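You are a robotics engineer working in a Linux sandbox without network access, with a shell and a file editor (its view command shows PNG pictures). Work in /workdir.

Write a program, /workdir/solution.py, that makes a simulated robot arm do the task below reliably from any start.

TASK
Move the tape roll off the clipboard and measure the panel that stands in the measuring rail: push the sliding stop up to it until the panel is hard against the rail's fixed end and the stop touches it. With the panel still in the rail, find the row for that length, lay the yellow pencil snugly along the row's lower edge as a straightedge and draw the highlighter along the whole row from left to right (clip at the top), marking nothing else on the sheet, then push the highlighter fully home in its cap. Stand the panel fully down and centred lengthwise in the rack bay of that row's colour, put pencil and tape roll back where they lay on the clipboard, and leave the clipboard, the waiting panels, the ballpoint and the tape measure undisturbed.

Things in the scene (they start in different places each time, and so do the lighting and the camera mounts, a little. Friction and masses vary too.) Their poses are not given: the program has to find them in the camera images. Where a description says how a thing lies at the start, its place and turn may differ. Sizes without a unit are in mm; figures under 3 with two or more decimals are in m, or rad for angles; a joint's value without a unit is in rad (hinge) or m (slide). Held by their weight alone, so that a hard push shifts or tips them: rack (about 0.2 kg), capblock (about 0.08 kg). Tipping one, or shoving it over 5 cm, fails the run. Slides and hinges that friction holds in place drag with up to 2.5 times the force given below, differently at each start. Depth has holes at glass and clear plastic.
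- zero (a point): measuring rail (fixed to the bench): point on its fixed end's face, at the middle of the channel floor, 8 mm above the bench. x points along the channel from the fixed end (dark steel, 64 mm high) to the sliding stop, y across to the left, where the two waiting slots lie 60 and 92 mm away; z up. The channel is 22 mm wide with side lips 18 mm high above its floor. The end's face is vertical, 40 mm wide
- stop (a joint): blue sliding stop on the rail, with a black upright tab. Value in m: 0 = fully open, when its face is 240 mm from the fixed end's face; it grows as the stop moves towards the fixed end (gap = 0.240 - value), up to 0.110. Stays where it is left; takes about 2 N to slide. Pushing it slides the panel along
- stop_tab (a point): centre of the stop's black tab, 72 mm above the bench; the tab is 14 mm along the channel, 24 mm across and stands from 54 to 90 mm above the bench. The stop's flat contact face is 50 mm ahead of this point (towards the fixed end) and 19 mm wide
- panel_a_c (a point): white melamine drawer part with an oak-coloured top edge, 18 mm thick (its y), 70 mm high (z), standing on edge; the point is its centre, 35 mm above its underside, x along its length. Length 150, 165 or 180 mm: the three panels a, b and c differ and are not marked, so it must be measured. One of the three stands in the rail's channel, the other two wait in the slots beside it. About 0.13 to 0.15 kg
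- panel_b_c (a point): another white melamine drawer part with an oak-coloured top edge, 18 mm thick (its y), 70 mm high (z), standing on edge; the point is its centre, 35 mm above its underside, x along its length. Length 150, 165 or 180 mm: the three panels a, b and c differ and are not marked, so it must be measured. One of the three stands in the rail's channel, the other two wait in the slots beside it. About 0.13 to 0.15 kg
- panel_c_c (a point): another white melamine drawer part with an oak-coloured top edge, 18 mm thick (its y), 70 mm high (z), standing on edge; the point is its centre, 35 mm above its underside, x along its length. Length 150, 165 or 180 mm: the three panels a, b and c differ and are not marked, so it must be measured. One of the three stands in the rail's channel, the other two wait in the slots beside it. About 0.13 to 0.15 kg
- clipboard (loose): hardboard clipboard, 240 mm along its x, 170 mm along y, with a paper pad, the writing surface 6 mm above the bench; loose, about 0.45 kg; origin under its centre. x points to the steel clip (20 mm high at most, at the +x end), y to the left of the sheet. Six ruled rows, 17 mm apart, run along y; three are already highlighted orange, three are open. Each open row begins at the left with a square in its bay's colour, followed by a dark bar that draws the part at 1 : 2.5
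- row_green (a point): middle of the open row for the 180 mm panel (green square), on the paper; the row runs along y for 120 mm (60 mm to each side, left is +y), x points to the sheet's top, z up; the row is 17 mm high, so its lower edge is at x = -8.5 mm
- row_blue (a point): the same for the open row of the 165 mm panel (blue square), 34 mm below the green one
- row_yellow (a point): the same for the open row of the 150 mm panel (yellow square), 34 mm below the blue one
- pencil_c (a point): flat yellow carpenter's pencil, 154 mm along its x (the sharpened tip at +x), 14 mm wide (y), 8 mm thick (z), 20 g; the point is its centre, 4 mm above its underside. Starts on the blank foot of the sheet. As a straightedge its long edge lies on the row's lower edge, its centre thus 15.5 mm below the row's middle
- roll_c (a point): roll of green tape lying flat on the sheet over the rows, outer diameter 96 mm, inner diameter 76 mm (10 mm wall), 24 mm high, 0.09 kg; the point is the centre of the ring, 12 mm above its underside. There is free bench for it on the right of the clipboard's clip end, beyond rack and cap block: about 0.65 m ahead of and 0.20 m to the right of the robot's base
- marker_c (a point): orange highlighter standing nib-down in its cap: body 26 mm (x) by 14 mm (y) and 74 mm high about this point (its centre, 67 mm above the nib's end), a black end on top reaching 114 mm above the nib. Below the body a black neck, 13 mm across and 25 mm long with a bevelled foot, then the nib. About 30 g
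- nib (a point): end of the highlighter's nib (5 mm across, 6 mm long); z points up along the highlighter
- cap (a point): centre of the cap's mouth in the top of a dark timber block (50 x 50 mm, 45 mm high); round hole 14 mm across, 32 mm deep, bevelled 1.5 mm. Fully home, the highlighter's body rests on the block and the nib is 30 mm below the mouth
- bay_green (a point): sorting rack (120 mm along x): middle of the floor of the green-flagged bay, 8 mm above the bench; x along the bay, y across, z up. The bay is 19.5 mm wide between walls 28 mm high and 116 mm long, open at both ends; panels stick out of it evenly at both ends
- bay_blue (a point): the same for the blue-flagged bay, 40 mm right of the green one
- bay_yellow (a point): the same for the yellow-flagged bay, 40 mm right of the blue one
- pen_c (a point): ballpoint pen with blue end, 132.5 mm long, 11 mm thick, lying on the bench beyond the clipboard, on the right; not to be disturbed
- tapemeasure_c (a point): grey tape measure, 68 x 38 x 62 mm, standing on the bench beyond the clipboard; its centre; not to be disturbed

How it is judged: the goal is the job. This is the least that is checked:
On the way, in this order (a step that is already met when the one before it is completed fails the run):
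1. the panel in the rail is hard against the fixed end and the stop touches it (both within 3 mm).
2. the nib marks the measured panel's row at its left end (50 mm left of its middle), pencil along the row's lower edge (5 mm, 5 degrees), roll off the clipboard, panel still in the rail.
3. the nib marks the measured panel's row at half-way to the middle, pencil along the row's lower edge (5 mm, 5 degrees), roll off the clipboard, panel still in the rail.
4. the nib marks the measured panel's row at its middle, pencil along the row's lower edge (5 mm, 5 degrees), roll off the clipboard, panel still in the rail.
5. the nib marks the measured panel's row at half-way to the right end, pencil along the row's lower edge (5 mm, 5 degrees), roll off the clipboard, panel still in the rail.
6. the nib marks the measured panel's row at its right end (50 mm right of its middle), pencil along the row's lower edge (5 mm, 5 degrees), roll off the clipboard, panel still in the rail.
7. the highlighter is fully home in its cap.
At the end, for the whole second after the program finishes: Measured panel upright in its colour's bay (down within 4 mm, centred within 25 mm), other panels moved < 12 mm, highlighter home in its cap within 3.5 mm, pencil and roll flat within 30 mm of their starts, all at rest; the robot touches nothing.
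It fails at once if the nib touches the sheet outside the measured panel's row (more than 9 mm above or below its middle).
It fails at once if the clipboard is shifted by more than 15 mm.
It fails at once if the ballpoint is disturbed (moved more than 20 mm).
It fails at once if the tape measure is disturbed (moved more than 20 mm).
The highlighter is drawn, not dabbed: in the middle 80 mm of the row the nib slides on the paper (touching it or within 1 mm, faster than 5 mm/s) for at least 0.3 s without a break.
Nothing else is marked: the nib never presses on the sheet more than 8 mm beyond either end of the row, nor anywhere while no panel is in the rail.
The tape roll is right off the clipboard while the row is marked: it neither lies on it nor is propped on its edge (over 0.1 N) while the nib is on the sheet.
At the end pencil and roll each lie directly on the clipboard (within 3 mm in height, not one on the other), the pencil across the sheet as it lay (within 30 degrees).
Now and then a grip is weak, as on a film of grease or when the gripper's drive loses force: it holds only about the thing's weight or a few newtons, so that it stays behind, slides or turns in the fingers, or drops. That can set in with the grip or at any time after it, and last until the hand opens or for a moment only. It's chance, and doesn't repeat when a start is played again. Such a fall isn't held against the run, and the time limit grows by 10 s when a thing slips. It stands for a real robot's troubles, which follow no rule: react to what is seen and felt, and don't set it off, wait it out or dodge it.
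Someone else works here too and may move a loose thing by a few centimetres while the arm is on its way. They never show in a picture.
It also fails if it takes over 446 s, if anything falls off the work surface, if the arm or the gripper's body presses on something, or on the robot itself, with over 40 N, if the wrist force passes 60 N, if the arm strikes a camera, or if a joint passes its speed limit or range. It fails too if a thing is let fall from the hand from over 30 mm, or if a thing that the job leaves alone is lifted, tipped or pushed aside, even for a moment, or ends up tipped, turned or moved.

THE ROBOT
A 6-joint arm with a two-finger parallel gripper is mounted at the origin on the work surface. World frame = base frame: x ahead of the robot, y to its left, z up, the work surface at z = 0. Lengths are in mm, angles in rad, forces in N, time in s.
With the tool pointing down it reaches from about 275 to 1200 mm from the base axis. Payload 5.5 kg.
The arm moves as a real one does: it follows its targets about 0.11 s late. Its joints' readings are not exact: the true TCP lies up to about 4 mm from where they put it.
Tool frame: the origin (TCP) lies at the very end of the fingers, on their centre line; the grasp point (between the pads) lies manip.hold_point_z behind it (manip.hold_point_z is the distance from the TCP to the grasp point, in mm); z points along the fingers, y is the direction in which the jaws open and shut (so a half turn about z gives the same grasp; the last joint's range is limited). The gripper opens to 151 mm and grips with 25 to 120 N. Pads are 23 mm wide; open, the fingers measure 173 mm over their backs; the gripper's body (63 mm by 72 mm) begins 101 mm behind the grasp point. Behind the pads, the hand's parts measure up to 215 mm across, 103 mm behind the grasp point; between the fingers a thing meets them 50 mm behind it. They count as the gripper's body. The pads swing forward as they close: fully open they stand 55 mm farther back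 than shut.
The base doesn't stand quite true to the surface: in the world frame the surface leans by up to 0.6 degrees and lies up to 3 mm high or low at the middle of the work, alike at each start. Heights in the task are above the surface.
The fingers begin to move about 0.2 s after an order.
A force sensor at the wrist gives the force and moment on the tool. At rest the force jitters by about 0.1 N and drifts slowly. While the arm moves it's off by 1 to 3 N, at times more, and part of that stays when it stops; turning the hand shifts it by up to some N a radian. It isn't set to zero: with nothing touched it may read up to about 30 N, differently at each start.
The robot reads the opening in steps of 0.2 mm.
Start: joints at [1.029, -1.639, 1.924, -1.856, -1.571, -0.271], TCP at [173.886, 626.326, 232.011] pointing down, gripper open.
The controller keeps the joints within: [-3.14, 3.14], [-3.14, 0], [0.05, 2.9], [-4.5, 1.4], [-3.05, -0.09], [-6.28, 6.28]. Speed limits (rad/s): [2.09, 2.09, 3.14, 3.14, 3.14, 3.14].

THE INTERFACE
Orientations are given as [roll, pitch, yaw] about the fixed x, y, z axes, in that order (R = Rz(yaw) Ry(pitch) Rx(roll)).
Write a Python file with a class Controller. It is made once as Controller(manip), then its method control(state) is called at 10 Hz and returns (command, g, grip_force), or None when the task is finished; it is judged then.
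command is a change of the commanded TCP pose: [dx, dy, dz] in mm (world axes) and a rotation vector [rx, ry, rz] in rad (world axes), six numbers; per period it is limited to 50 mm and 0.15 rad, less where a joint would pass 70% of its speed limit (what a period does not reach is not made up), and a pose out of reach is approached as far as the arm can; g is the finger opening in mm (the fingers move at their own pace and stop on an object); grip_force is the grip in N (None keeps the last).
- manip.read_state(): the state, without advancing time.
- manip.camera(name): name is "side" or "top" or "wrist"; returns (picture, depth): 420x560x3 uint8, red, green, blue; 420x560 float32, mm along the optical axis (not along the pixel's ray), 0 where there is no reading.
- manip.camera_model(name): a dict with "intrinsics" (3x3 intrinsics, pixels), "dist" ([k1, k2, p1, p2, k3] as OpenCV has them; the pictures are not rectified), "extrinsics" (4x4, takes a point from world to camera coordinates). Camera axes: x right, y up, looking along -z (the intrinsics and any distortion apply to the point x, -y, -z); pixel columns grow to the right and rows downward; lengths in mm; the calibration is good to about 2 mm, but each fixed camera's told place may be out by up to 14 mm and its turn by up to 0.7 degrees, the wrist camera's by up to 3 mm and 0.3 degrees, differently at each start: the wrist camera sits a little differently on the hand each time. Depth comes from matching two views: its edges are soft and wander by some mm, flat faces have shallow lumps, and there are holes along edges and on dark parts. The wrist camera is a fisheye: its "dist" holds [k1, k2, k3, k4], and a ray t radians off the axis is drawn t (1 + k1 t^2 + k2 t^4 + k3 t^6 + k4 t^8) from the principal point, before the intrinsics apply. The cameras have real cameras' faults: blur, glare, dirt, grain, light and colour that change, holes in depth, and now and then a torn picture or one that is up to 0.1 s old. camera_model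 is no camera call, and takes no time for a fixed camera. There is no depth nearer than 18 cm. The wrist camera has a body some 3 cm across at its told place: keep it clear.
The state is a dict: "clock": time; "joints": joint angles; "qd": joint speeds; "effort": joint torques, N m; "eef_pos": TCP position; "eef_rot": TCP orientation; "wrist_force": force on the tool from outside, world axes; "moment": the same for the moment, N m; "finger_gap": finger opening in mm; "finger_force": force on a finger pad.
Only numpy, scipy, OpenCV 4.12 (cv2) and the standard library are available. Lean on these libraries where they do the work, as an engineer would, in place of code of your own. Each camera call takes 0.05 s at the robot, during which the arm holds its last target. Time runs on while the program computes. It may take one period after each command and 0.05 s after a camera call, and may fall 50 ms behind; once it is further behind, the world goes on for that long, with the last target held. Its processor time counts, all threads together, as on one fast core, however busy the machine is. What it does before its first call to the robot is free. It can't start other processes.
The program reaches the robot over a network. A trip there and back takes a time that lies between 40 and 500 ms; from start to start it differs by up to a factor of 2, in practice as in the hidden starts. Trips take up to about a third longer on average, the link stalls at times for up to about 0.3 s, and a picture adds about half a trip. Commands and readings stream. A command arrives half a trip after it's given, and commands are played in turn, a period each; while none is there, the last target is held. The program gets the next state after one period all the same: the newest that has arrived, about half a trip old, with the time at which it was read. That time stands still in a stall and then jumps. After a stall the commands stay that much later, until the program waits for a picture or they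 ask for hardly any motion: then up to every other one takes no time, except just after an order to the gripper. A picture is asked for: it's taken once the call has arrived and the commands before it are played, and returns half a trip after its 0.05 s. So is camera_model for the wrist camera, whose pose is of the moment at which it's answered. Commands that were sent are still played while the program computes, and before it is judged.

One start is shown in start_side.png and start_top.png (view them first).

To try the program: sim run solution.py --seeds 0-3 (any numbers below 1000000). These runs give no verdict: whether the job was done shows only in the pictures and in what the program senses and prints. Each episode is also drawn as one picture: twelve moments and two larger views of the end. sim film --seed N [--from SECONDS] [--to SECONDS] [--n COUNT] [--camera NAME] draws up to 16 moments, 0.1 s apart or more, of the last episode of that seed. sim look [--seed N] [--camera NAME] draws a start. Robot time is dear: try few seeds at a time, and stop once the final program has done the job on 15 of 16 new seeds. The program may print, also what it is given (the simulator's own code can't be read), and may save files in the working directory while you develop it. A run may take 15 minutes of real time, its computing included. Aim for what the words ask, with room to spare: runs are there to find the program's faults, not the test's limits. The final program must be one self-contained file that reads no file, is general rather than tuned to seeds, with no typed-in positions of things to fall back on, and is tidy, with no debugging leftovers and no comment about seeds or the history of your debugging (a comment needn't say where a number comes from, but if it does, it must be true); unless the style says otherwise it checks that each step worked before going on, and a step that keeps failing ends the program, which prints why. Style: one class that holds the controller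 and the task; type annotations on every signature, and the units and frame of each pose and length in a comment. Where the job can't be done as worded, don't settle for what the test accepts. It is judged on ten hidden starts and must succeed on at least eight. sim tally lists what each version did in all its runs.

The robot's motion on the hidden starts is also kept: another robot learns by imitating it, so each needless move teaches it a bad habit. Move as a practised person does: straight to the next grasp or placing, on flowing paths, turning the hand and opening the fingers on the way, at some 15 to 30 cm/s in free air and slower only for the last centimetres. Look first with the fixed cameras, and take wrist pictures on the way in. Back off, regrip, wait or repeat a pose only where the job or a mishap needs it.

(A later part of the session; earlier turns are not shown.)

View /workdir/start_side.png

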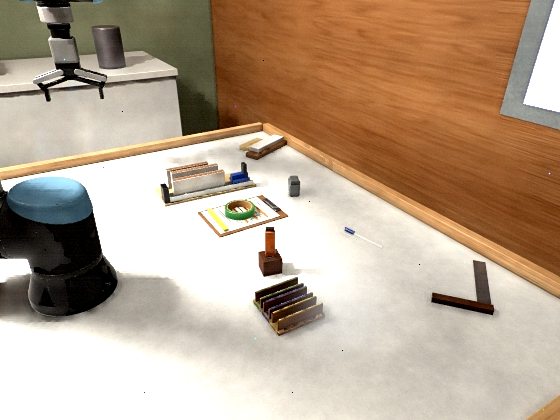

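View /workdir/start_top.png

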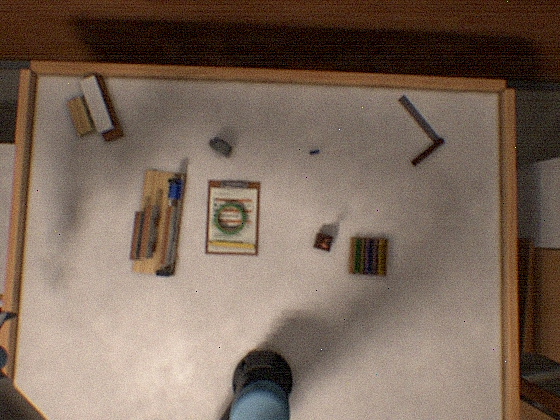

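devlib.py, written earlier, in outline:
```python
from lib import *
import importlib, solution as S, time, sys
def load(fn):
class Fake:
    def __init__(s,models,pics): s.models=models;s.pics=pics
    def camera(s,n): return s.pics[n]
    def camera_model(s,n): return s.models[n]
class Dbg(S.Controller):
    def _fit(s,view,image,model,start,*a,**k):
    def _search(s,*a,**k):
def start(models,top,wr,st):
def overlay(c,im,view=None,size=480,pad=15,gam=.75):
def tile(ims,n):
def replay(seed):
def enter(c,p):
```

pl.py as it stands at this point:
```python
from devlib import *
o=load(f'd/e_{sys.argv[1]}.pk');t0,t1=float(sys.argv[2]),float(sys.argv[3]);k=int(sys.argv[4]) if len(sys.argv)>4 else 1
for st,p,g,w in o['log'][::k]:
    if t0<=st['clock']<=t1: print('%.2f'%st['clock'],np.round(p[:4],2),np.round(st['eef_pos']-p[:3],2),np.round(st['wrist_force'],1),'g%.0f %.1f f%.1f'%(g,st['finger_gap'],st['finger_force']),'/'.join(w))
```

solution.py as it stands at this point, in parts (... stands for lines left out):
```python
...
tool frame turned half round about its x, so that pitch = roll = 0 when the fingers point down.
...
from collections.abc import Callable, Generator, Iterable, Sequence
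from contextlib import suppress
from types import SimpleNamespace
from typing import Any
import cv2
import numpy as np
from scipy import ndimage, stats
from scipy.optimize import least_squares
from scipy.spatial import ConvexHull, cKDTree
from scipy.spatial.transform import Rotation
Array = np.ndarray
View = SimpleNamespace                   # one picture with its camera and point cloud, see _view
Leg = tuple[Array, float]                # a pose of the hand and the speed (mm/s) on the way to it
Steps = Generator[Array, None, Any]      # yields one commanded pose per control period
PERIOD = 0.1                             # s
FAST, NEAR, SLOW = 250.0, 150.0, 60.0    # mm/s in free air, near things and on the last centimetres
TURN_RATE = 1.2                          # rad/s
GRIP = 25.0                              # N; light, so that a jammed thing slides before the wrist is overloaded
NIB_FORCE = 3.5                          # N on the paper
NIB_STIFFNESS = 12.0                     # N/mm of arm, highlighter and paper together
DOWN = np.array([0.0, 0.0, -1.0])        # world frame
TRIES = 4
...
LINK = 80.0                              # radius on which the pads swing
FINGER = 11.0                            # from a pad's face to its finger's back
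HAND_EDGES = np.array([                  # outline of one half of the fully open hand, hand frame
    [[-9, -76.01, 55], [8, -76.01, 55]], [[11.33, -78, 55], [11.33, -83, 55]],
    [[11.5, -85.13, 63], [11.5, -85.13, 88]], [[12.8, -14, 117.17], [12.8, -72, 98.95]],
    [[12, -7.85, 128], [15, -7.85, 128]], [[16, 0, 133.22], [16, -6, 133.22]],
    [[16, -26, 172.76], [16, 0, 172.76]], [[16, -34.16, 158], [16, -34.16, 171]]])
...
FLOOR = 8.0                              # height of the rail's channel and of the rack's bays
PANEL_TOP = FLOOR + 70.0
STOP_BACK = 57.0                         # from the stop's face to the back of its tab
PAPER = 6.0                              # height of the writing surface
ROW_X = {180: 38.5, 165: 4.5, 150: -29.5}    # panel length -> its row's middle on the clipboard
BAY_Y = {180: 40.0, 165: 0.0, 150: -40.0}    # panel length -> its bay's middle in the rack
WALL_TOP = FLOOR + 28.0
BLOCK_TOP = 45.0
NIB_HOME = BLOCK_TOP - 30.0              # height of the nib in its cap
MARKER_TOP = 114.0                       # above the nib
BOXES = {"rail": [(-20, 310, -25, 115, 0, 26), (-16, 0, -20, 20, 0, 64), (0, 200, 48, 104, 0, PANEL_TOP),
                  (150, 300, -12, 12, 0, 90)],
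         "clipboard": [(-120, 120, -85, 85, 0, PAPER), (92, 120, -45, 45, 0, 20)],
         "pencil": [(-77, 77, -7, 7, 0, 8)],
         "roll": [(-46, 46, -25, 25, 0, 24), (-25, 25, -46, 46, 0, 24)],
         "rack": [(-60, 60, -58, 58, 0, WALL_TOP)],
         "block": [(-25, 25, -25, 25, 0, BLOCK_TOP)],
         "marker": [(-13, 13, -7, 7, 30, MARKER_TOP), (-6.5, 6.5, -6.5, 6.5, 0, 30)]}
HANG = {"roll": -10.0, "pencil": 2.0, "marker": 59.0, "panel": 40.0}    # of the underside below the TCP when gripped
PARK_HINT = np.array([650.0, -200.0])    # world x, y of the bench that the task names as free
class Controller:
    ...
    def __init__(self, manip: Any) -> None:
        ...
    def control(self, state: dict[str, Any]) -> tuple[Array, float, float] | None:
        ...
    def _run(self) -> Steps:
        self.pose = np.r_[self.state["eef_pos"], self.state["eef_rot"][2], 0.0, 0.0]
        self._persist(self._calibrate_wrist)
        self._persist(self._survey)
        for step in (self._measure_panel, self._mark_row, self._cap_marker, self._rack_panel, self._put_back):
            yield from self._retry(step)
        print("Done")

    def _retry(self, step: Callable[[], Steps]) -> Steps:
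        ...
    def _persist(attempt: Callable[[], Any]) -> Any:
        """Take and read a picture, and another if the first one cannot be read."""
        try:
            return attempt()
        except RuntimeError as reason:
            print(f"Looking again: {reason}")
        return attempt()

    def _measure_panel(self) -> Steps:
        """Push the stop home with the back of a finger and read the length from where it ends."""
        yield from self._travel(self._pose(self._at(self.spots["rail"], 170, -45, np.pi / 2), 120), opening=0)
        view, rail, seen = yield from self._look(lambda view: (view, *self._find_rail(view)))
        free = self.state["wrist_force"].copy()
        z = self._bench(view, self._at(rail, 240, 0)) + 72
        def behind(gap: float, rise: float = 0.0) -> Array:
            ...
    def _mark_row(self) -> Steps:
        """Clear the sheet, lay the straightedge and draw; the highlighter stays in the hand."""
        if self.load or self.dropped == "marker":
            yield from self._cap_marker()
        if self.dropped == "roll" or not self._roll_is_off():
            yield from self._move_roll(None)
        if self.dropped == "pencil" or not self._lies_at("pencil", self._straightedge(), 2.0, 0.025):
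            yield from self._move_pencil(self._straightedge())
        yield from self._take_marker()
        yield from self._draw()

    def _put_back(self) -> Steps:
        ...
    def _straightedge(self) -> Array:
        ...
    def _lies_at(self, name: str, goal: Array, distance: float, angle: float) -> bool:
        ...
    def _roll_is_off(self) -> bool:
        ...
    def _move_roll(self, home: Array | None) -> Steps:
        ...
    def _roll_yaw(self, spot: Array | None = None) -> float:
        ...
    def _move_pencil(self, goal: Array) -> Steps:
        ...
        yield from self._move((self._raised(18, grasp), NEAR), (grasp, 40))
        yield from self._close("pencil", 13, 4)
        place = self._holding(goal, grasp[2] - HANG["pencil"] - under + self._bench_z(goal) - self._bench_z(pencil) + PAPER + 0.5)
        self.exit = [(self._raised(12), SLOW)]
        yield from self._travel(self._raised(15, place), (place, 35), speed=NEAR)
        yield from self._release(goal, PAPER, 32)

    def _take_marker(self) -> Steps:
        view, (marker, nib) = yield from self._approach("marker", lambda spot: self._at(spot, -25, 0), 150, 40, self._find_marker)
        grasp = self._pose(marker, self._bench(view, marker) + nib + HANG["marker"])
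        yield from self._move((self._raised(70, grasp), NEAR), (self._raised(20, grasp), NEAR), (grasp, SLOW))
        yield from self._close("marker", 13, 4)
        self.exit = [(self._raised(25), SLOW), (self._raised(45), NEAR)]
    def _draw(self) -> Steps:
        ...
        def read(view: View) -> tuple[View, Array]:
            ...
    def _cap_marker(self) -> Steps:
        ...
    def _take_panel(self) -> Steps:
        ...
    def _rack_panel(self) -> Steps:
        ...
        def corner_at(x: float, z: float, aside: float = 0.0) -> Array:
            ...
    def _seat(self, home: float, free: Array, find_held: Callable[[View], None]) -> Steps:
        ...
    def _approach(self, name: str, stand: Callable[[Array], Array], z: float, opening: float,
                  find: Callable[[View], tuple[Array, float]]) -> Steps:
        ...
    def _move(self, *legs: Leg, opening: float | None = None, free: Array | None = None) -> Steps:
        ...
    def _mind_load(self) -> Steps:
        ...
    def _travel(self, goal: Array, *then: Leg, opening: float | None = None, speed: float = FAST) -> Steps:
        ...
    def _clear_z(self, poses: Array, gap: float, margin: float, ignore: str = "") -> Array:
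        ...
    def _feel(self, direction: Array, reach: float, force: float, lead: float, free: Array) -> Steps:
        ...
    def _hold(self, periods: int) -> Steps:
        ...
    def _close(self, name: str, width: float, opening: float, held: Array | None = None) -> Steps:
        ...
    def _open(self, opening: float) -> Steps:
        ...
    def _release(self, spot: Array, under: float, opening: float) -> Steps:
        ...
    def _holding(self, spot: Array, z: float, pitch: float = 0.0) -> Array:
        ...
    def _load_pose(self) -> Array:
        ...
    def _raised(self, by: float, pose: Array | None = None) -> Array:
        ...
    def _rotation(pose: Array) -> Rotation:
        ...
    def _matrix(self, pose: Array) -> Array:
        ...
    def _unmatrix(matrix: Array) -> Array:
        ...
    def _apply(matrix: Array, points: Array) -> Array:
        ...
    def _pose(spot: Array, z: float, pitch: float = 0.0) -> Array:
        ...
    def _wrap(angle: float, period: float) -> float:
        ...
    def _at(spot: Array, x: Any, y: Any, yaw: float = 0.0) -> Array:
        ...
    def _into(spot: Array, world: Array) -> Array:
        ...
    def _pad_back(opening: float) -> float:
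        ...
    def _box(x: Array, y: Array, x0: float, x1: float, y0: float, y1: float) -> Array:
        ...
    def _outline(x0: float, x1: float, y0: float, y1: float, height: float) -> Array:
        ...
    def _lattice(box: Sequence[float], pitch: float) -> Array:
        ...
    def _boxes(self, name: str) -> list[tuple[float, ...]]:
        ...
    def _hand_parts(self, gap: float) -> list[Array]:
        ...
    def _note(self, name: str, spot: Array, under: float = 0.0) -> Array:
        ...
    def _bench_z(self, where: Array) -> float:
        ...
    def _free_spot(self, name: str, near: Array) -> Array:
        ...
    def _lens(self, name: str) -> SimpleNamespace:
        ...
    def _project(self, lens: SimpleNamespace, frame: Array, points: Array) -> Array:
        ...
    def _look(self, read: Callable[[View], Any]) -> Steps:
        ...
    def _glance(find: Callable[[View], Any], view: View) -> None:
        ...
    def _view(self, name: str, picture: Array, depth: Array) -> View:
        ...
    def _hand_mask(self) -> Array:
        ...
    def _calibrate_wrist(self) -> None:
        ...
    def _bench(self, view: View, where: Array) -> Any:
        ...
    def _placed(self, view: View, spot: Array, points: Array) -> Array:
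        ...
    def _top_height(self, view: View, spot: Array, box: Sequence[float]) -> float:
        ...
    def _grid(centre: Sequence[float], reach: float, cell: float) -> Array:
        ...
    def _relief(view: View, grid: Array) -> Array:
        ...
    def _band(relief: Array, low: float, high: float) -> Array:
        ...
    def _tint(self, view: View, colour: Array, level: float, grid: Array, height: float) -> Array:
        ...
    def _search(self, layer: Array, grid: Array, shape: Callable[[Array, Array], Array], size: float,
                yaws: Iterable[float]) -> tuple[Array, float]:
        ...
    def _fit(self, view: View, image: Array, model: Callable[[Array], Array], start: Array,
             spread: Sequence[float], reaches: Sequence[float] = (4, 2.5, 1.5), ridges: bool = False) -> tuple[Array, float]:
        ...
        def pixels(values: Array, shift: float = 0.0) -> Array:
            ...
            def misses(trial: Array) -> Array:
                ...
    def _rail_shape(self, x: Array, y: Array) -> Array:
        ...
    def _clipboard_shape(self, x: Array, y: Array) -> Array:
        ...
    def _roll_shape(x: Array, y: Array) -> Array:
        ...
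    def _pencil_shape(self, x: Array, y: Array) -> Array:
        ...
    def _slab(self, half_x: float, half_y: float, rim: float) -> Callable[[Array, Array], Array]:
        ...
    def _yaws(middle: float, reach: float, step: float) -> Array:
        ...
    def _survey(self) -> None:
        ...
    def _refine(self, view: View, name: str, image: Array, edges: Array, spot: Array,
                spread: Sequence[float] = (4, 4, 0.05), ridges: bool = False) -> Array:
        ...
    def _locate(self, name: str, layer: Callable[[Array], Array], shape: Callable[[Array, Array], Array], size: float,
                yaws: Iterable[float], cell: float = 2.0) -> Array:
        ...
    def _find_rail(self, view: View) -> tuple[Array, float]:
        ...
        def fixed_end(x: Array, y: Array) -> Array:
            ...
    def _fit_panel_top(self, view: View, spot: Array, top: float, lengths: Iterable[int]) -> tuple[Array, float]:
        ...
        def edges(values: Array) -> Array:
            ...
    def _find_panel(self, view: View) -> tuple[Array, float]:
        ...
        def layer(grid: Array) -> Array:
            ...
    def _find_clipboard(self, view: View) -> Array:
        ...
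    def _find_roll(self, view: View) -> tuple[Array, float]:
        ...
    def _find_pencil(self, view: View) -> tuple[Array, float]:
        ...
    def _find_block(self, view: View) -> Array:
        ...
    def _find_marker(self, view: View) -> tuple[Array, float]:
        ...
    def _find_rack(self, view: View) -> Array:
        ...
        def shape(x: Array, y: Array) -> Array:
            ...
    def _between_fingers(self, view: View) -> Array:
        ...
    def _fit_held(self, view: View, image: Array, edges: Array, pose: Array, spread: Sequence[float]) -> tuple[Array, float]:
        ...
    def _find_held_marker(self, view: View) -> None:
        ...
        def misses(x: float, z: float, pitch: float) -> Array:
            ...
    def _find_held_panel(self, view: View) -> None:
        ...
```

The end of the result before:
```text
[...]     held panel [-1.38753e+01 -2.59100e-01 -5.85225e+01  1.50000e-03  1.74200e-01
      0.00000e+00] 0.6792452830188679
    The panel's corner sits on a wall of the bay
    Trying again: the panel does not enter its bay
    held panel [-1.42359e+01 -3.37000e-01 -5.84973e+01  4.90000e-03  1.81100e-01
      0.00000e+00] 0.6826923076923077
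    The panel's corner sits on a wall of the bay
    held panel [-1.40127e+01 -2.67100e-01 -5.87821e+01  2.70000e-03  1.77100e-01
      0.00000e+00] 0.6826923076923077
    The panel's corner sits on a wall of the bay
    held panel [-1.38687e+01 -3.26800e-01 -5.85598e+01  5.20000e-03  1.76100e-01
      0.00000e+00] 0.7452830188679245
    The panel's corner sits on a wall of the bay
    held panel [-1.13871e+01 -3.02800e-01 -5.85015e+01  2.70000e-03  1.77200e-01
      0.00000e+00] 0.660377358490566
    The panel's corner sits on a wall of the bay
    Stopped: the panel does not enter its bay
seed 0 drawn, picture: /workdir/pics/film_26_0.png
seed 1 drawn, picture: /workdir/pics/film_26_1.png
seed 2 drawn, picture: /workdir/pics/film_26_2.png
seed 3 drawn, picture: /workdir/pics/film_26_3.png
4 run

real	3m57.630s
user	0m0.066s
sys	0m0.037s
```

```bash
cd /workdir; cat > slips.py <<'E'
from devlib import *
for s in sys.argv[1:]:
    o=load(f'd/e_{s}.pk');L=o['log'];print('seed',s)
    for (a,_,g0,_),(b,p,g,w) in zip(L,L[1:]):
        if g==g0 and a['finger_force']>3 and abs(a['finger_force']-b['finger_force'])>2.5 and '_open' not in w and '_measure_panel' not in w: print('  %.1f'%b['clock'],'f %.1f->%.1f gap %.1f->%.1f'%(a['finger_force'],b['finger_force'],a['finger_gap'],b['finger_gap']),np.round(b['eef_pos']),'/'.join(w[1:]))
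E
python3 slips.py 0 1 2 3 | head -70
cat > t6.py <<'E'
from devlib import *
ims=[]
for s in sys.argv[1:]:
  o,c=replay(s);n=0
  for p in o['pics'][2:]:
    if p['name']!='wrist': continue
    v=enter(c,p);w=p['where']
    if '_take_marker' in w or '_cap_marker' in w or (p['load'] and p['load']['name']=='panel'):
        r=attempt(c._find_rack,v)
        if n==0: r0=r
        if isinstance(r,Exception): print(r);continue
        print(s,w[2:],'bay in first frame',c._into(r0,c._at(r,25,S.BAY_Y[c.length]))*[1,1,1000]-[25,S.BAY_Y[c.length],0],c.info);n+=1
        if p['load'] and p['load']['name']=='panel':
            c._find_held_panel(v);ims.append(overlay(c,p['im'],None,640))
            if n>3: break
save('v.png',tile(ims,3))
E
python3 t6.py 0 1 2 3
```

View /workdir/v.png

```text
seed 0
  9.2 f 9.4->4.7 gap -0.0->-0.0 [623. 217.  74.] _mark_row/_move_roll/_approach/_travel/_move
  14.1 f 28.7->31.3 gap 96.1->96.1 [648. -99.  -4.] _mark_row/_move_roll/_travel/_move
  50.2 f 3.9->25.2 gap 17.7->17.0 [475. 235.  52.] _rack_panel/_travel/_move
seed 1
  10.1 f 8.7->1.4 gap -0.0->-0.0 [491. 354.  76.] _mark_row/_move_roll/_approach/_travel/_move
  17.7 f 31.2->0.0 gap 95.4->105.6 [ 701. -193.   -9.] _mark_row/_move_pencil/_approach/_travel/_move
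  24.9 f 24.9->0.0 gap 11.7->22.0 [587.  97.  10.] _mark_row/_take_marker/_approach/_travel/_move
  30.5 f 4.3->25.0 gap 13.9->13.1 [ 577. -110.   74.] _mark_row/_draw/_travel/_move
  49.0 f 24.8->0.0 gap 13.1->23.4 [ 577. -110.   74.] _rack_panel/_take_panel/_approach/_travel/_move
  65.8 f 25.2->0.0 gap 17.0->27.2 [ 407. -367.   50.] _put_back/_move_pencil/_approach/_travel/_move
  73.6 f 24.9->0.0 gap 11.7->22.0 [546.  98.  10.] _put_back/_move_roll/_approach/_travel/_move
  81.8 f 31.2->0.0 gap 95.4->105.6 [645. 105.  -2.] _put_back/_move
seed 2
  10.4 f 9.9->1.9 gap -0.0->-0.0 [621. 237.  73.] _mark_row/_move_roll/_approach/_travel/_move
  17.3 f 31.2->0.0 gap 95.1->102.8 [ 701. -213.  -12.] _mark_row/_move_pencil/_approach/_travel/_move
  24.6 f 24.9->0.0 gap 11.7->19.4 [635.  12.   7.] _mark_row/_take_marker/_approach/_travel/_move
  49.0 f 24.9->0.0 gap 13.1->20.8 [ 529. -203.   73.] _rack_panel/_take_panel/_approach/_travel/_move
  69.2 f 25.3->0.0 gap 17.0->24.6 [ 443. -391.   47.] _put_back/_move_pencil/_approach/_travel/_move
  77.2 f 25.3->0.0 gap 11.7->19.4 [524.  11.   9.] _put_back/_move_roll/_approach/_travel/_move
  84.6 f 31.2->0.0 gap 95.1->102.8 [609.  28.  -4.] _put_back/_move
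seed 3
  10.2 f 5.9->0.5 gap -0.0->-0.0 [581. 271.  73.] _mark_row/_move_roll/_approach/_travel/_move
  17.4 f 14.3->0.0 gap 96.3->111.4 [ 652. -193.  -10.] _mark_row/_move_pencil/_approach/_travel/_move
  24.9 f 19.4->0.0 gap 12.4->27.5 [667.  25.   7.] _mark_row/_take_marker/_approach/_travel/_move
  51.6 f 9.5->0.0 gap 13.9->28.9 [ 437. -273.   73.] _rack_panel/_take_panel/_approach/_travel/_move
  71.2 f 26.1->28.7 gap 16.0->16.0 [ 508. -262.  101.] _rack_panel/_feel
  84.2 f 27.6->30.5 gap 16.0->16.0 [ 509. -262.  100.] _rack_panel/_move
  90.3 f 26.8->29.4 gap 16.0->16.0 [ 506. -262.  101.] _rack_panel/_feel
  96.8 f 26.9->29.5 gap 16.0->16.0 [ 507. -261.  100.] _rack_panel/_feel
  100.1 f 27.1->29.7 gap 16.0->16.0 [ 509. -264.  100.] _rack_panel/_feel
  109.8 f 27.1->29.9 gap 16.0->16.0 [ 507. -261.  100.] _rack_panel/_feel
  110.5 f 30.2->27.6 gap 16.0->16.0 [ 508. -261.  101.] _rack_panel/_look/_hold
  113.1 f 27.7->30.7 gap 16.0->16.0 [ 506. -264.  100.] 
0 ['_mark_row', '_take_marker', '_approach', '_look', '_persist'] bay in first frame [ 0. -0.  0.] ['search 0.72', 'fit 1.00 d[-0.    1.18 -0.01]']
0 ['_cap_marker', '_look', '_persist'] bay in first frame [-0.012 -0.094  0.149] ['search 0.72', 'fit 1.00 d[-0.   1.4  0. ]']
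0 ['_rack_panel', '_look', '_persist'] bay in first frame [-1.57  -0.623  3.175] ['search 0.54', 'fit 0.82 d[0.   0.66 0.  ]']
held panel [ -1.835   0.373 -40.321   0.007   0.006  -0.   ] 0.6571428571428571
1 ['_mark_row', '_take_marker', '_approach', '_look', '_persist'] bay in first frame [-0. -0.  0.] ['search 0.33', 'fit 0.74 d[0.01 1.26 0.01]']
1 ['_cap_marker', '_look', '_persist'] bay in first frame [-1.476 -0.123  0.346] ['search 0.39', 'fit 0.73 d[0.01 1.42 0.02]']
1 ['_rack_panel', '_look', '_persist'] bay in first frame [-1.64   0.996 -2.513] ['search 0.48', 'fit 0.73 d[-0.   -0.39 -0.  ]']
held panel [ -2.339   0.633 -39.917   0.008   0.015  -0.   ] 0.6185567010309279
2 ['_mark_row', '_take_marker', '_approach', '_look', '_persist'] bay in first frame [0. 0. 0.] ['search 0.41', 'fit 0.77 d[ 0.02  2.45 -0.  ]']
2 ['_cap_marker', '_look', '_persist'] bay in first frame [ 1.559 -0.041 -0.257] ['search 0.42', 'fit 0.79 d[ 0.02  2.68 -0.  ]']
2 ['_rack_panel', '_look', '_persist'] bay in first frame [16.934 -4.39  18.771] ['search 0.66', 'fit 0.81 d[0.01 1.01 0.02]']
held panel [ -1.311  -0.25  -40.075  -0.009   0.006   0.   ] 0.672566371681416
2 ['_rack_panel', '_look', '_persist'] bay in first frame [18.529 -4.425 17.482] ['search 0.59', 'fit 0.80 d[0.02 1.22 0.02]']
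held panel [ -0.492   0.02  -39.79    0.003  -0.007   0.   ] 0.7699115044247787
3 ['_mark_row', '_take_marker', '_approach', '_look', '_persist'] bay in first frame [-0.  0.  0.] ['search 0.76', 'fit 0.93 d[0.01 0.48 0.01]']
3 ['_cap_marker', '_look', '_persist'] bay in first frame [ 3.032 -0.074  0.422] ['search 0.73', 'fit 0.93 d[0.01 1.01 0.  ]']
3 ['_rack_panel', '_look', '_persist'] bay in first frame [-0.261 -0.565  9.464] ['search 0.58', 'fit 0.84 d[0.01 2.19 0.01]']
held panel [ -0.326  -0.124 -61.153  -0.      0.001   0.   ] 0.6730769230769231
3 ['_rack_panel', '_look', '_persist'] bay in first frame [-1.566 -1.074  5.938] ['search 0.58', 'fit 0.74 d[ 0.01  1.27 -0.  ]']
held panel [ -2.163  -0.268 -60.64    0.      0.033   0.   ] 0.8846153846153846
```

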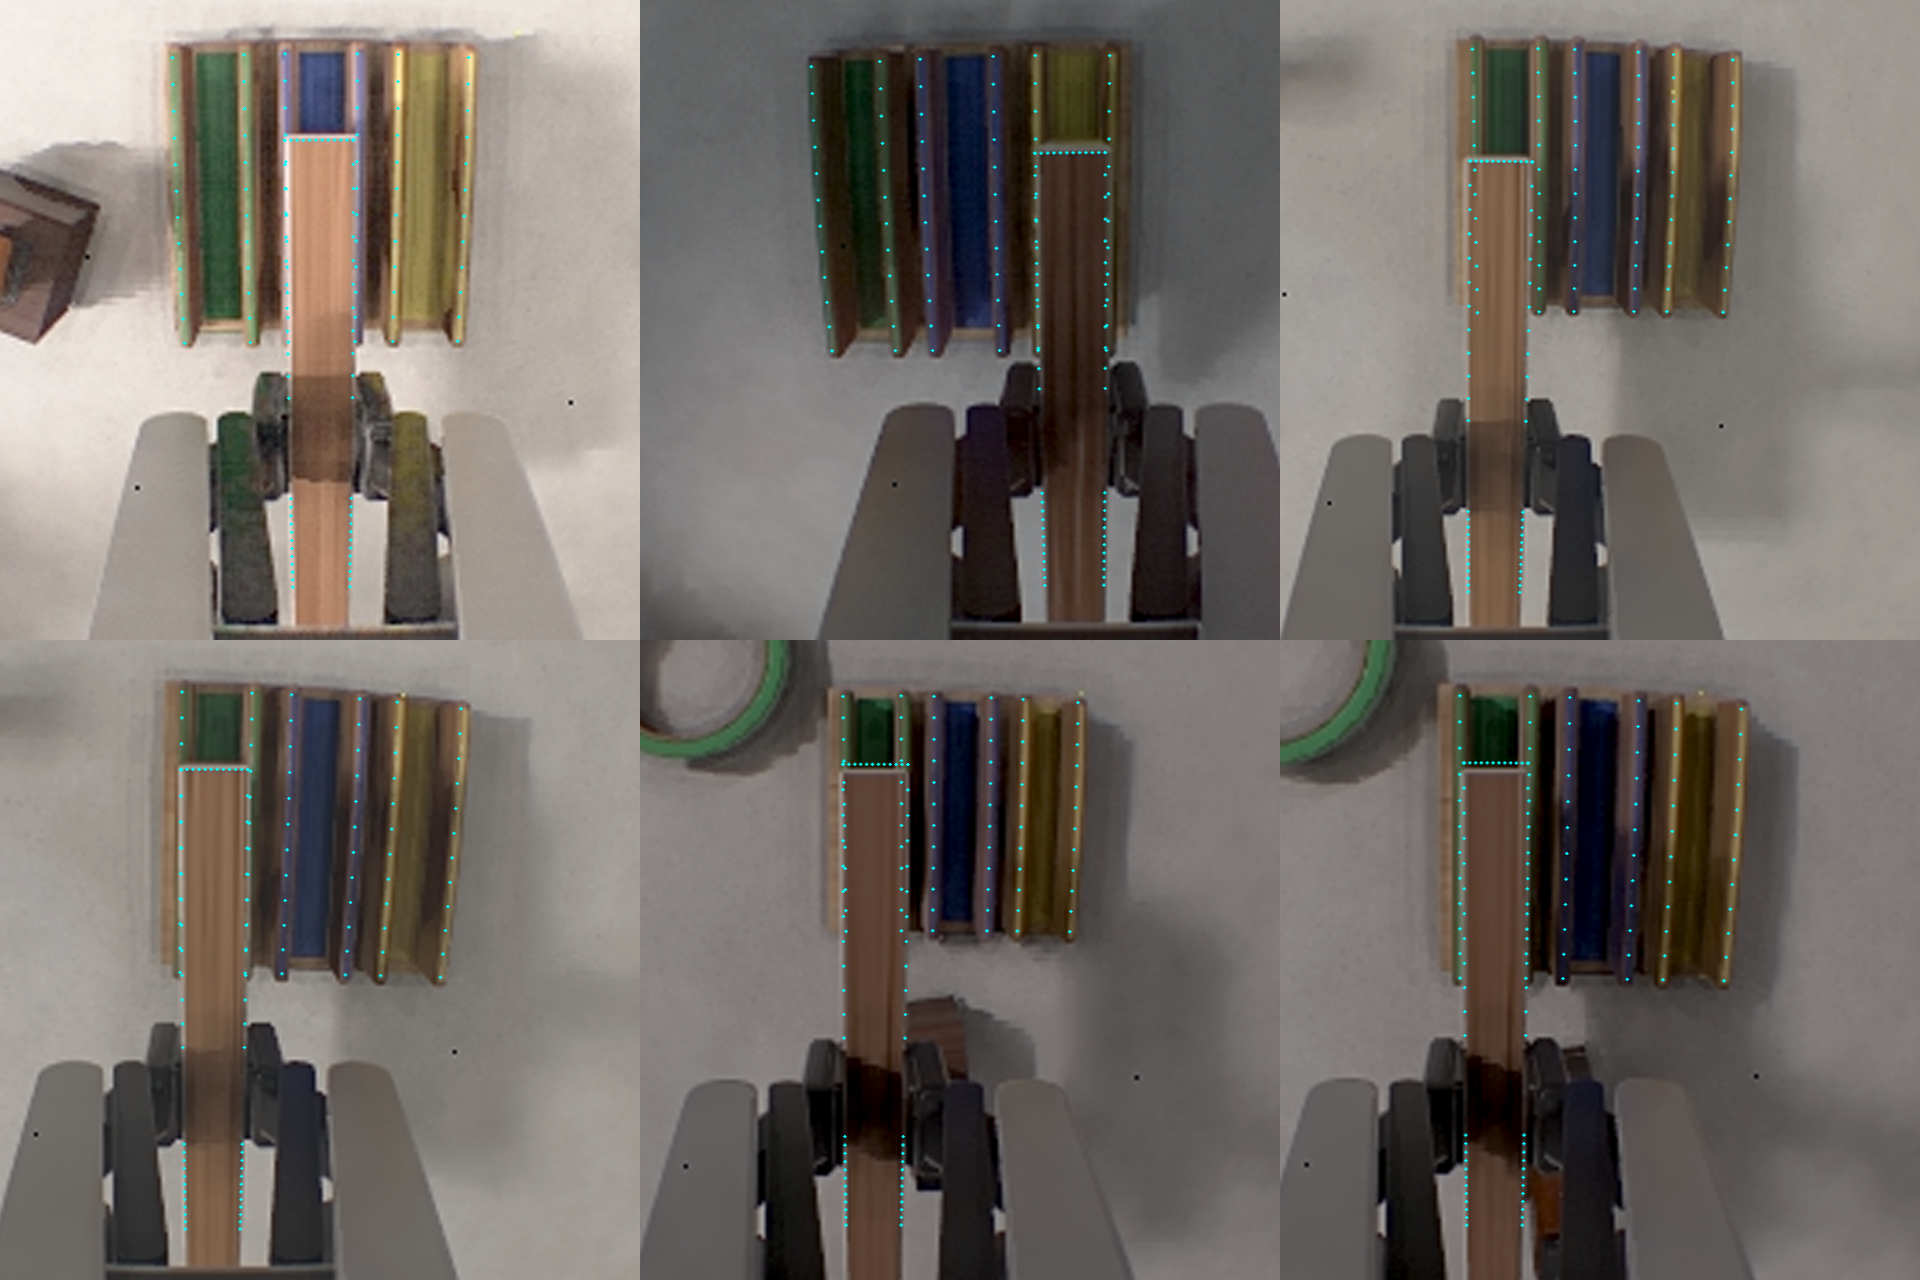

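```bash
cd /workdir; python3 pl.py 3 56 64 | cut -c1-140; grep -i -e slip -e weak last.txt
```

View /workdir/pics/film_26_2.png

```text
56.02 [420.85 268.75  93.09   0.02] [-25.05  -1.04  16.94] [ 2.3 -0.9  0.1] g36 36.1 f0.0 _retry/_rack_panel/_take_panel/_move
56.12 [423.59 268.86  86.88   0.02] [-27.85  -1.15  23.09] [ 2.3 -0.9  0.2] g36 36.1 f0.0 _retry/_rack_panel/_take_panel/_move
56.22 [423.86 268.87  80.86   0.02] [-28.11  -1.17  29.11] [ 2.3 -0.9  0.3] g36 36.1 f0.0 _retry/_rack_panel/_take_panel/_move
56.32 [423.86 268.87  74.86   0.02] [-27.45  -1.16  34.82] [ 1.8 -0.9  0.4] g36 36.1 f0.0 _retry/_rack_panel/_take_panel/_move
56.42 [423.86 268.87  68.86   0.02] [-24.72  -0.99  39.42] [ 1.4 -0.8  0.4] g36 36.1 f0.0 _retry/_rack_panel/_take_panel/_move
56.52 [423.86 268.87  62.86   0.02] [-18.44  -0.71  42.01] [ 1.4 -0.3  0.3] g36 36.1 f0.0 _retry/_rack_panel/_take_panel/_move
56.62 [423.86 268.87  57.4    0.02] [-10.29  -0.4   42.12] [ 2.  -0.1  0.4] g36 36.1 f0.0 _retry/_rack_panel/_take_panel/_move
56.72 [423.86 268.87  53.49   0.02] [-3.88 -0.15 39.69] [ 2.9 -0.7 -0. ] g36 36.1 f0.0 _retry/_rack_panel/_take_panel/_move
56.82 [423.86 268.87  51.59   0.02] [-0.84 -0.05 35.32] [ 2.6 -0.6 -0.1] g36 36.1 f0.0 _retry/_rack_panel/_take_panel/_move
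56.92 [423.86 268.87  51.13   0.02] [-0.08 -0.04 29.7 ] [ 2.3 -0.6  0.3] g36 36.1 f0.0 _retry/_rack_panel/_take_panel/_move
57.02 [423.86 268.87  51.13   0.02] [ 0.04 -0.01 23.69] [ 2.4 -0.9  0.3] g8 36.1 f0.0 _retry/_rack_panel/_take_panel/_close
57.12 [423.86 268.87  51.13   0.02] [ 0.04 -0.03 17.69] [ 2.8 -0.7  0.2] g8 36.1 f0.0 _retry/_rack_panel/_take_panel/_close
57.22 [423.86 268.87  51.13   0.02] [ 0.04 -0.04 11.8 ] [ 1.8 -0.7  0.7] g8 36.1 f0.0 _retry/_rack_panel/_take_panel/_close
57.32 [423.86 268.87  51.13   0.02] [-0.01 -0.05  6.59] [ 1.8 -0.  -0.1] g8 36.1 f0.0 _retry/_rack_panel/_take_panel/_close
57.42 [423.86 268.87  51.13   0.02] [-0.09 -0.02  2.78] [ 2.  -0.8 -0.2] g8 36.1 f0.0 _retry/_rack_panel/_take_panel/_close
57.52 [423.86 268.87  51.13   0.02] [-0.11 -0.04  0.75] [ 2.2 -1.1 -0. ] g8 36.1 f0.0 _retry/_rack_panel/_take_panel/_close
57.62 [423.86 268.87  51.13   0.02] [-0.02 -0.03  0.11] [ 2.3 -0.8  0.3] g8 36.1 f0.0 _retry/_rack_panel/_take_panel/_close
57.72 [423.86 268.87  51.13   0.02] [-0.01 -0.01 -0.  ] [ 2.4 -0.7  0. ] g8 35.4 f0.0 _retry/_rack_panel/_take_panel/_close
57.82 [423.86 268.87  51.13   0.02] [ 0.01 -0.   -0.  ] [ 2.4 -0.9  0.3] g8 20.3 f0.0 _retry/_rack_panel/_take_panel/_close
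57.92 [423.89 268.87  52.13   0.02] [ 0.05  0.04 -0.91] [ 1.3 -1.   2.8] g8 17.0 f25.2 _retry/_rack_panel/_travel/_move
58.02 [424.   268.88  55.13   0.02] [-0.05  0.02 -3.89] [ 1.7 -0.7  2.6] g8 17.0 f25.1 _retry/_rack_panel/_travel/_move
58.12 [424.17 268.88  60.13   0.02] [-0.23  0.02 -8.92] [ 1.5 -1.   2.7] g8 17.0 f25.1 _retry/_rack_panel/_travel/_move
58.22 [424.41 268.88  67.12   0.02] [ -0.41   0.01 -15.89] [ 1.5 -0.8  2.8] g8 17.0 f25.1 _retry/_rack_panel/_travel/_move
58.32 [424.7  268.89  76.61   0.02] [ -0.76  -0.   -25.38] [ 1.7 -0.8  2.8] g8 17.0 f25.2 _retry/_rack_panel/_travel/_move
58.42 [425.08 268.9   89.1    0.02] [ -1.12   0.01 -37.86] [ 1.5 -0.7  2.7] g8 17.0 f25.2 _retry/_rack_panel/_travel/_move
58.52 [425.45 268.9  104.69   0.02] [ -1.55  -0.03 -53.32] [ 3.1 -0.5 -1.4] g8 17.0 f24.7 _retry/_rack_panel/_travel/_move
58.62 [425.97 267.18 121.92   0.02] [ -2.25   1.63 -69.47] [ 2.2 -1.  -1.8] g8 17.0 f24.7 _retry/_rack_panel/_travel/_move
58.72 [427.21 259.61 136.92   0.02] [ -3.43   9.19 -81.48] [ 1.8 -0.9 -1.7] g8 17.0 f24.7 _retry/_rack_panel/_travel/_move
58.82 [429.57 243.81 146.32   0.01] [ -5.62  24.99 -85.91] [ 2.3  0.1 -2.3] g8 16.7 f24.8 _retry/_rack_panel/_travel/_move
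58.92 [432.86 221.51 150.1    0.01] [ -8.67  47.31 -82.56] [ 1.9 -1.  -1.7] g8 16.3 f24.9 _retry/_rack_panel/_travel/_move
59.02 [436.51 196.82 151.6   -0.  ] [-12.05  72.   -74.53] [ 2.7 -0.8 -2.3] g8 16.0 f25.9 _retry/_rack_panel/_travel/_move
59.12 [440.15 172.14 153.1   -0.01] [-15.39  96.65 -63.61] [ 1.4 -0.8 -3.1] g8 16.0 f25.9 _retry/_rack_panel/_travel/_move
59.22 [443.8  147.45 154.61  -0.02] [-18.67 121.01 -49.88] [ 0.6 -1.5 -2.5] g8 16.0 f25.8 _retry/_rack_panel/_travel/_move
59.32 [447.45 122.76 156.11  -0.02] [-21.61 143.08 -34.96] [ 0.7  0.1 -2.1] g8 16.0 f25.8 _retry/_rack_panel/_travel/_move
59.42 [451.09  98.08 157.61  -0.03] [-23.38 159.52 -21.92] [ 2.1  1.1 -0.6] g8 16.0 f25.9 _retry/_rack_panel/_travel/_move
59.52 [454.74  73.39 159.12  -0.04] [-24.52 168.68 -14.05] [ 1.9 -0.3 -1.1] g8 16.0 f25.9 _retry/_rack_panel/_travel/_move
59.62 [458.39  48.7  160.62  -0.04] [-25.   171.97 -11.1 ] [ 2.1 -0.2 -0.9] g8 16.0 f25.9 _retry/_rack_panel/_travel/_move
59.72 [462.03  24.01 162.12  -0.05] [-25.18 172.58 -10.63] [ 1.3  0.5 -1.3] g8 16.0 f25.9 _retry/_rack_panel/_travel/_move
59.82 [465.68  -0.67 163.62  -0.06] [-25.25 172.67 -10.62] [ 3.2 -0.8 -1.8] g8 16.0 f25.9 _retry/_rack_panel/_travel/_move
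59.92 [469.32 -25.36 165.13  -0.07] [-25.25 172.69 -10.64] [ 2.3  0.7 -1.5] g8 16.0 f25.9 _retry/_rack_panel/_travel/_move
60.02 [472.97 -50.05 166.63  -0.07] [-25.26 172.72 -10.65] [ 1.6 -0.5 -1.9] g8 16.0 f25.9 _retry/_rack_panel/_travel/_move
60.12 [476.62 -74.73 168.13  -0.08] [-25.25 172.78 -10.63] [ 2.5 -0.2 -2.2] g8 16.0 f25.9 _retry/_rack_panel/_travel/_move
60.22 [480.26 -99.42 169.64  -0.09] [-25.28 172.79 -10.65] [ 1.7 -1.  -1.6] g8 16.0 f25.9 _retry/_rack_panel/_travel/_move
60.32 [ 483.91 -124.11  171.14   -0.09] [-25.28 172.82 -10.72] [ 3.1 -0.8 -2.7] g8 16.0 f25.9 _retry/_rack_panel/_travel/_move
60.42 [ 487.56 -148.79  172.64   -0.1 ] [-25.26 172.84 -10.65] [ 1.7 -0.3 -1.7] g8 16.0 f25.9 _retry/_rack_panel/_travel/_move
60.52 [ 491.2  -173.48  174.15   -0.11] [-25.27 172.86 -10.63] [ 2.2 -0.5 -1.2] g8 16.0 f25.9 _retry/_rack_panel/_travel/_move
60.62 [ 494.85 -198.17  175.65   -0.12] [-25.27 172.87 -10.62] [ 2.2 -0.4 -1.9] g8 16.0 f25.9 _retry/_rack_panel/_travel/_move
60.72 [ 498.5  -222.85  177.15   -0.12] [-25.27 172.88 -10.64] [ 2.5 -1.  -2.4] g8 16.0 f25.9 _retry/_rack_panel/_travel/_move
60.82 [ 501.55 -243.55  178.41   -0.13] [-24.7  168.9  -10.35] [ 2.2 -0.3 -2.2] g8 16.0 f25.9 _retry/_rack_panel/_travel/_move
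60.92 [ 503.41 -256.15  179.18   -0.13] [-22.97 156.83  -9.66] [ 2.4 -1.2 -1.7] g8 16.0 f25.9 _retry/_rack_panel/_travel/_move
61.02 [ 504.06 -260.52  179.44   -0.13] [-19.96 136.54  -8.39] [ 2.9  0.2 -2.2] g8 16.0 f25.9 _retry/_rack_panel/_travel/_move
61.12 [ 504.08 -260.65  179.45   -0.13] [-16.31 111.94  -6.86] [ 1.8 -0.2 -1. ] g8 16.0 f25.9 _retry/_rack_panel/_travel/_move
61.22 [ 504.08 -260.65  179.45   -0.13] [-12.67  87.25  -5.34] [ 1.7 -1.1 -1.9] g8 16.0 f25.9 _retry/_rack_panel/_look/_hold
61.32 [ 504.08 -260.65  179.45   -0.13] [-9.06 62.6  -3.87] [ 2.1 -1.6 -1.2] g8 16.0 f25.9 _retry/_rack_panel/_look/_hold
61.42 [ 504.08 -260.65  179.45   -0.13] [-5.53 38.73 -2.41] [ 2.9 -1.9 -0.6] g8 16.0 f25.9 _retry/_rack_panel/_look/_hold
61.52 [ 504.1  -260.67  178.45   -0.13] [-2.71 18.96 -0.21] [ 2.3 -2.9 -0.6] g8 16.0 f25.9 _retry/_rack_panel/_move
62.54 [ 504.16 -260.73  175.45   -0.13] [-0.18  0.19  3.84] [ 2.  -0.5 -1.8] g8 16.0 f25.9 _retry/_rack_panel/_move
62.64 [ 504.27 -260.83  170.46   -0.13] [-0.26  0.27  8.87] [ 2.  -0.4 -1.5] g8 16.0 f25.9 _retry/_rack_panel/_move
62.73 [ 504.4  -260.96  164.46   -0.13] [-0.39  0.37 14.86] [ 2.3 -0.5 -1.5] g8 16.0 f25.9 _retry/_rack_panel/_move
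62.84 [ 504.52 -261.08  158.46   -0.13] [-0.55  0.54 20.81] [ 2.1 -0.7 -1.6] g8 16.0 f25.9 _retry/_rack_panel/_move
62.94 [ 504.65 -261.2   152.46   -0.13] [-0.65  0.62 26.83] [ 2.1 -0.6 -1.8] g8 16.0 f25.9 _retry/_rack_panel/_move
63.04 [ 504.78 -261.33  146.47   -0.13] [-0.75  0.71 32.66] [ 2.  -0.6 -1.5] g8 16.0 f25.9 _retry/_rack_panel/_move
63.14 [ 504.91 -261.45  140.47   -0.13] [-0.84  0.8  37.41] [ 2.  -0.7 -1.1] g8 16.0 f25.9 _retry/_rack_panel/_move
63.24 [ 505.03 -261.58  134.47   -0.13] [-0.8   0.88 40.43] [ 2.4 -0.7 -0.9] g8 16.0 f25.9 _retry/_rack_panel/_move
63.33 [ 505.16 -261.7   128.47   -0.13] [-0.89  0.91 42.05] [ 2.4 -1.  -1.3] g8 16.0 f25.9 _retry/_rack_panel/_move
63.44 [ 505.29 -261.82  122.48   -0.13] [-0.93  0.91 41.78] [ 2.2 -0.1 -0.9] g8 16.0 f25.9 _retry/_rack_panel/_move
63.54 [ 505.41 -261.94  116.65   -0.12] [-0.95  0.94 41.63] [ 2.3 -0.7 -1.7] g8 16.0 f25.9 _retry/_rack_panel/_move
63.64 [ 505.5  -262.03  111.67   -0.12] [-0.89  0.89 40.64] [ 2.1 -0.5 -1.9] g8 16.0 f25.9 _retry/_rack_panel/_move
63.74 [ 505.56 -262.09  108.01   -0.12] [-0.84  0.83 38.31] [ 2.3 -1.  -1.4] g8 16.0 f25.9 _retry/_rack_panel/_move
63.83 [ 505.57 -262.1   105.52   -0.12] [-0.74  0.71 35.29] [ 2.4 -0.5 -1.3] g8 16.0 f25.9 _retry/_rack_panel/_move
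63.94 [ 505.57 -262.1   103.52   -0.12] [-0.6   0.59 30.79] [ 2.3 -0.3 -1.7] g8 16.0 f25.9 _retry/_rack_panel/_move
```

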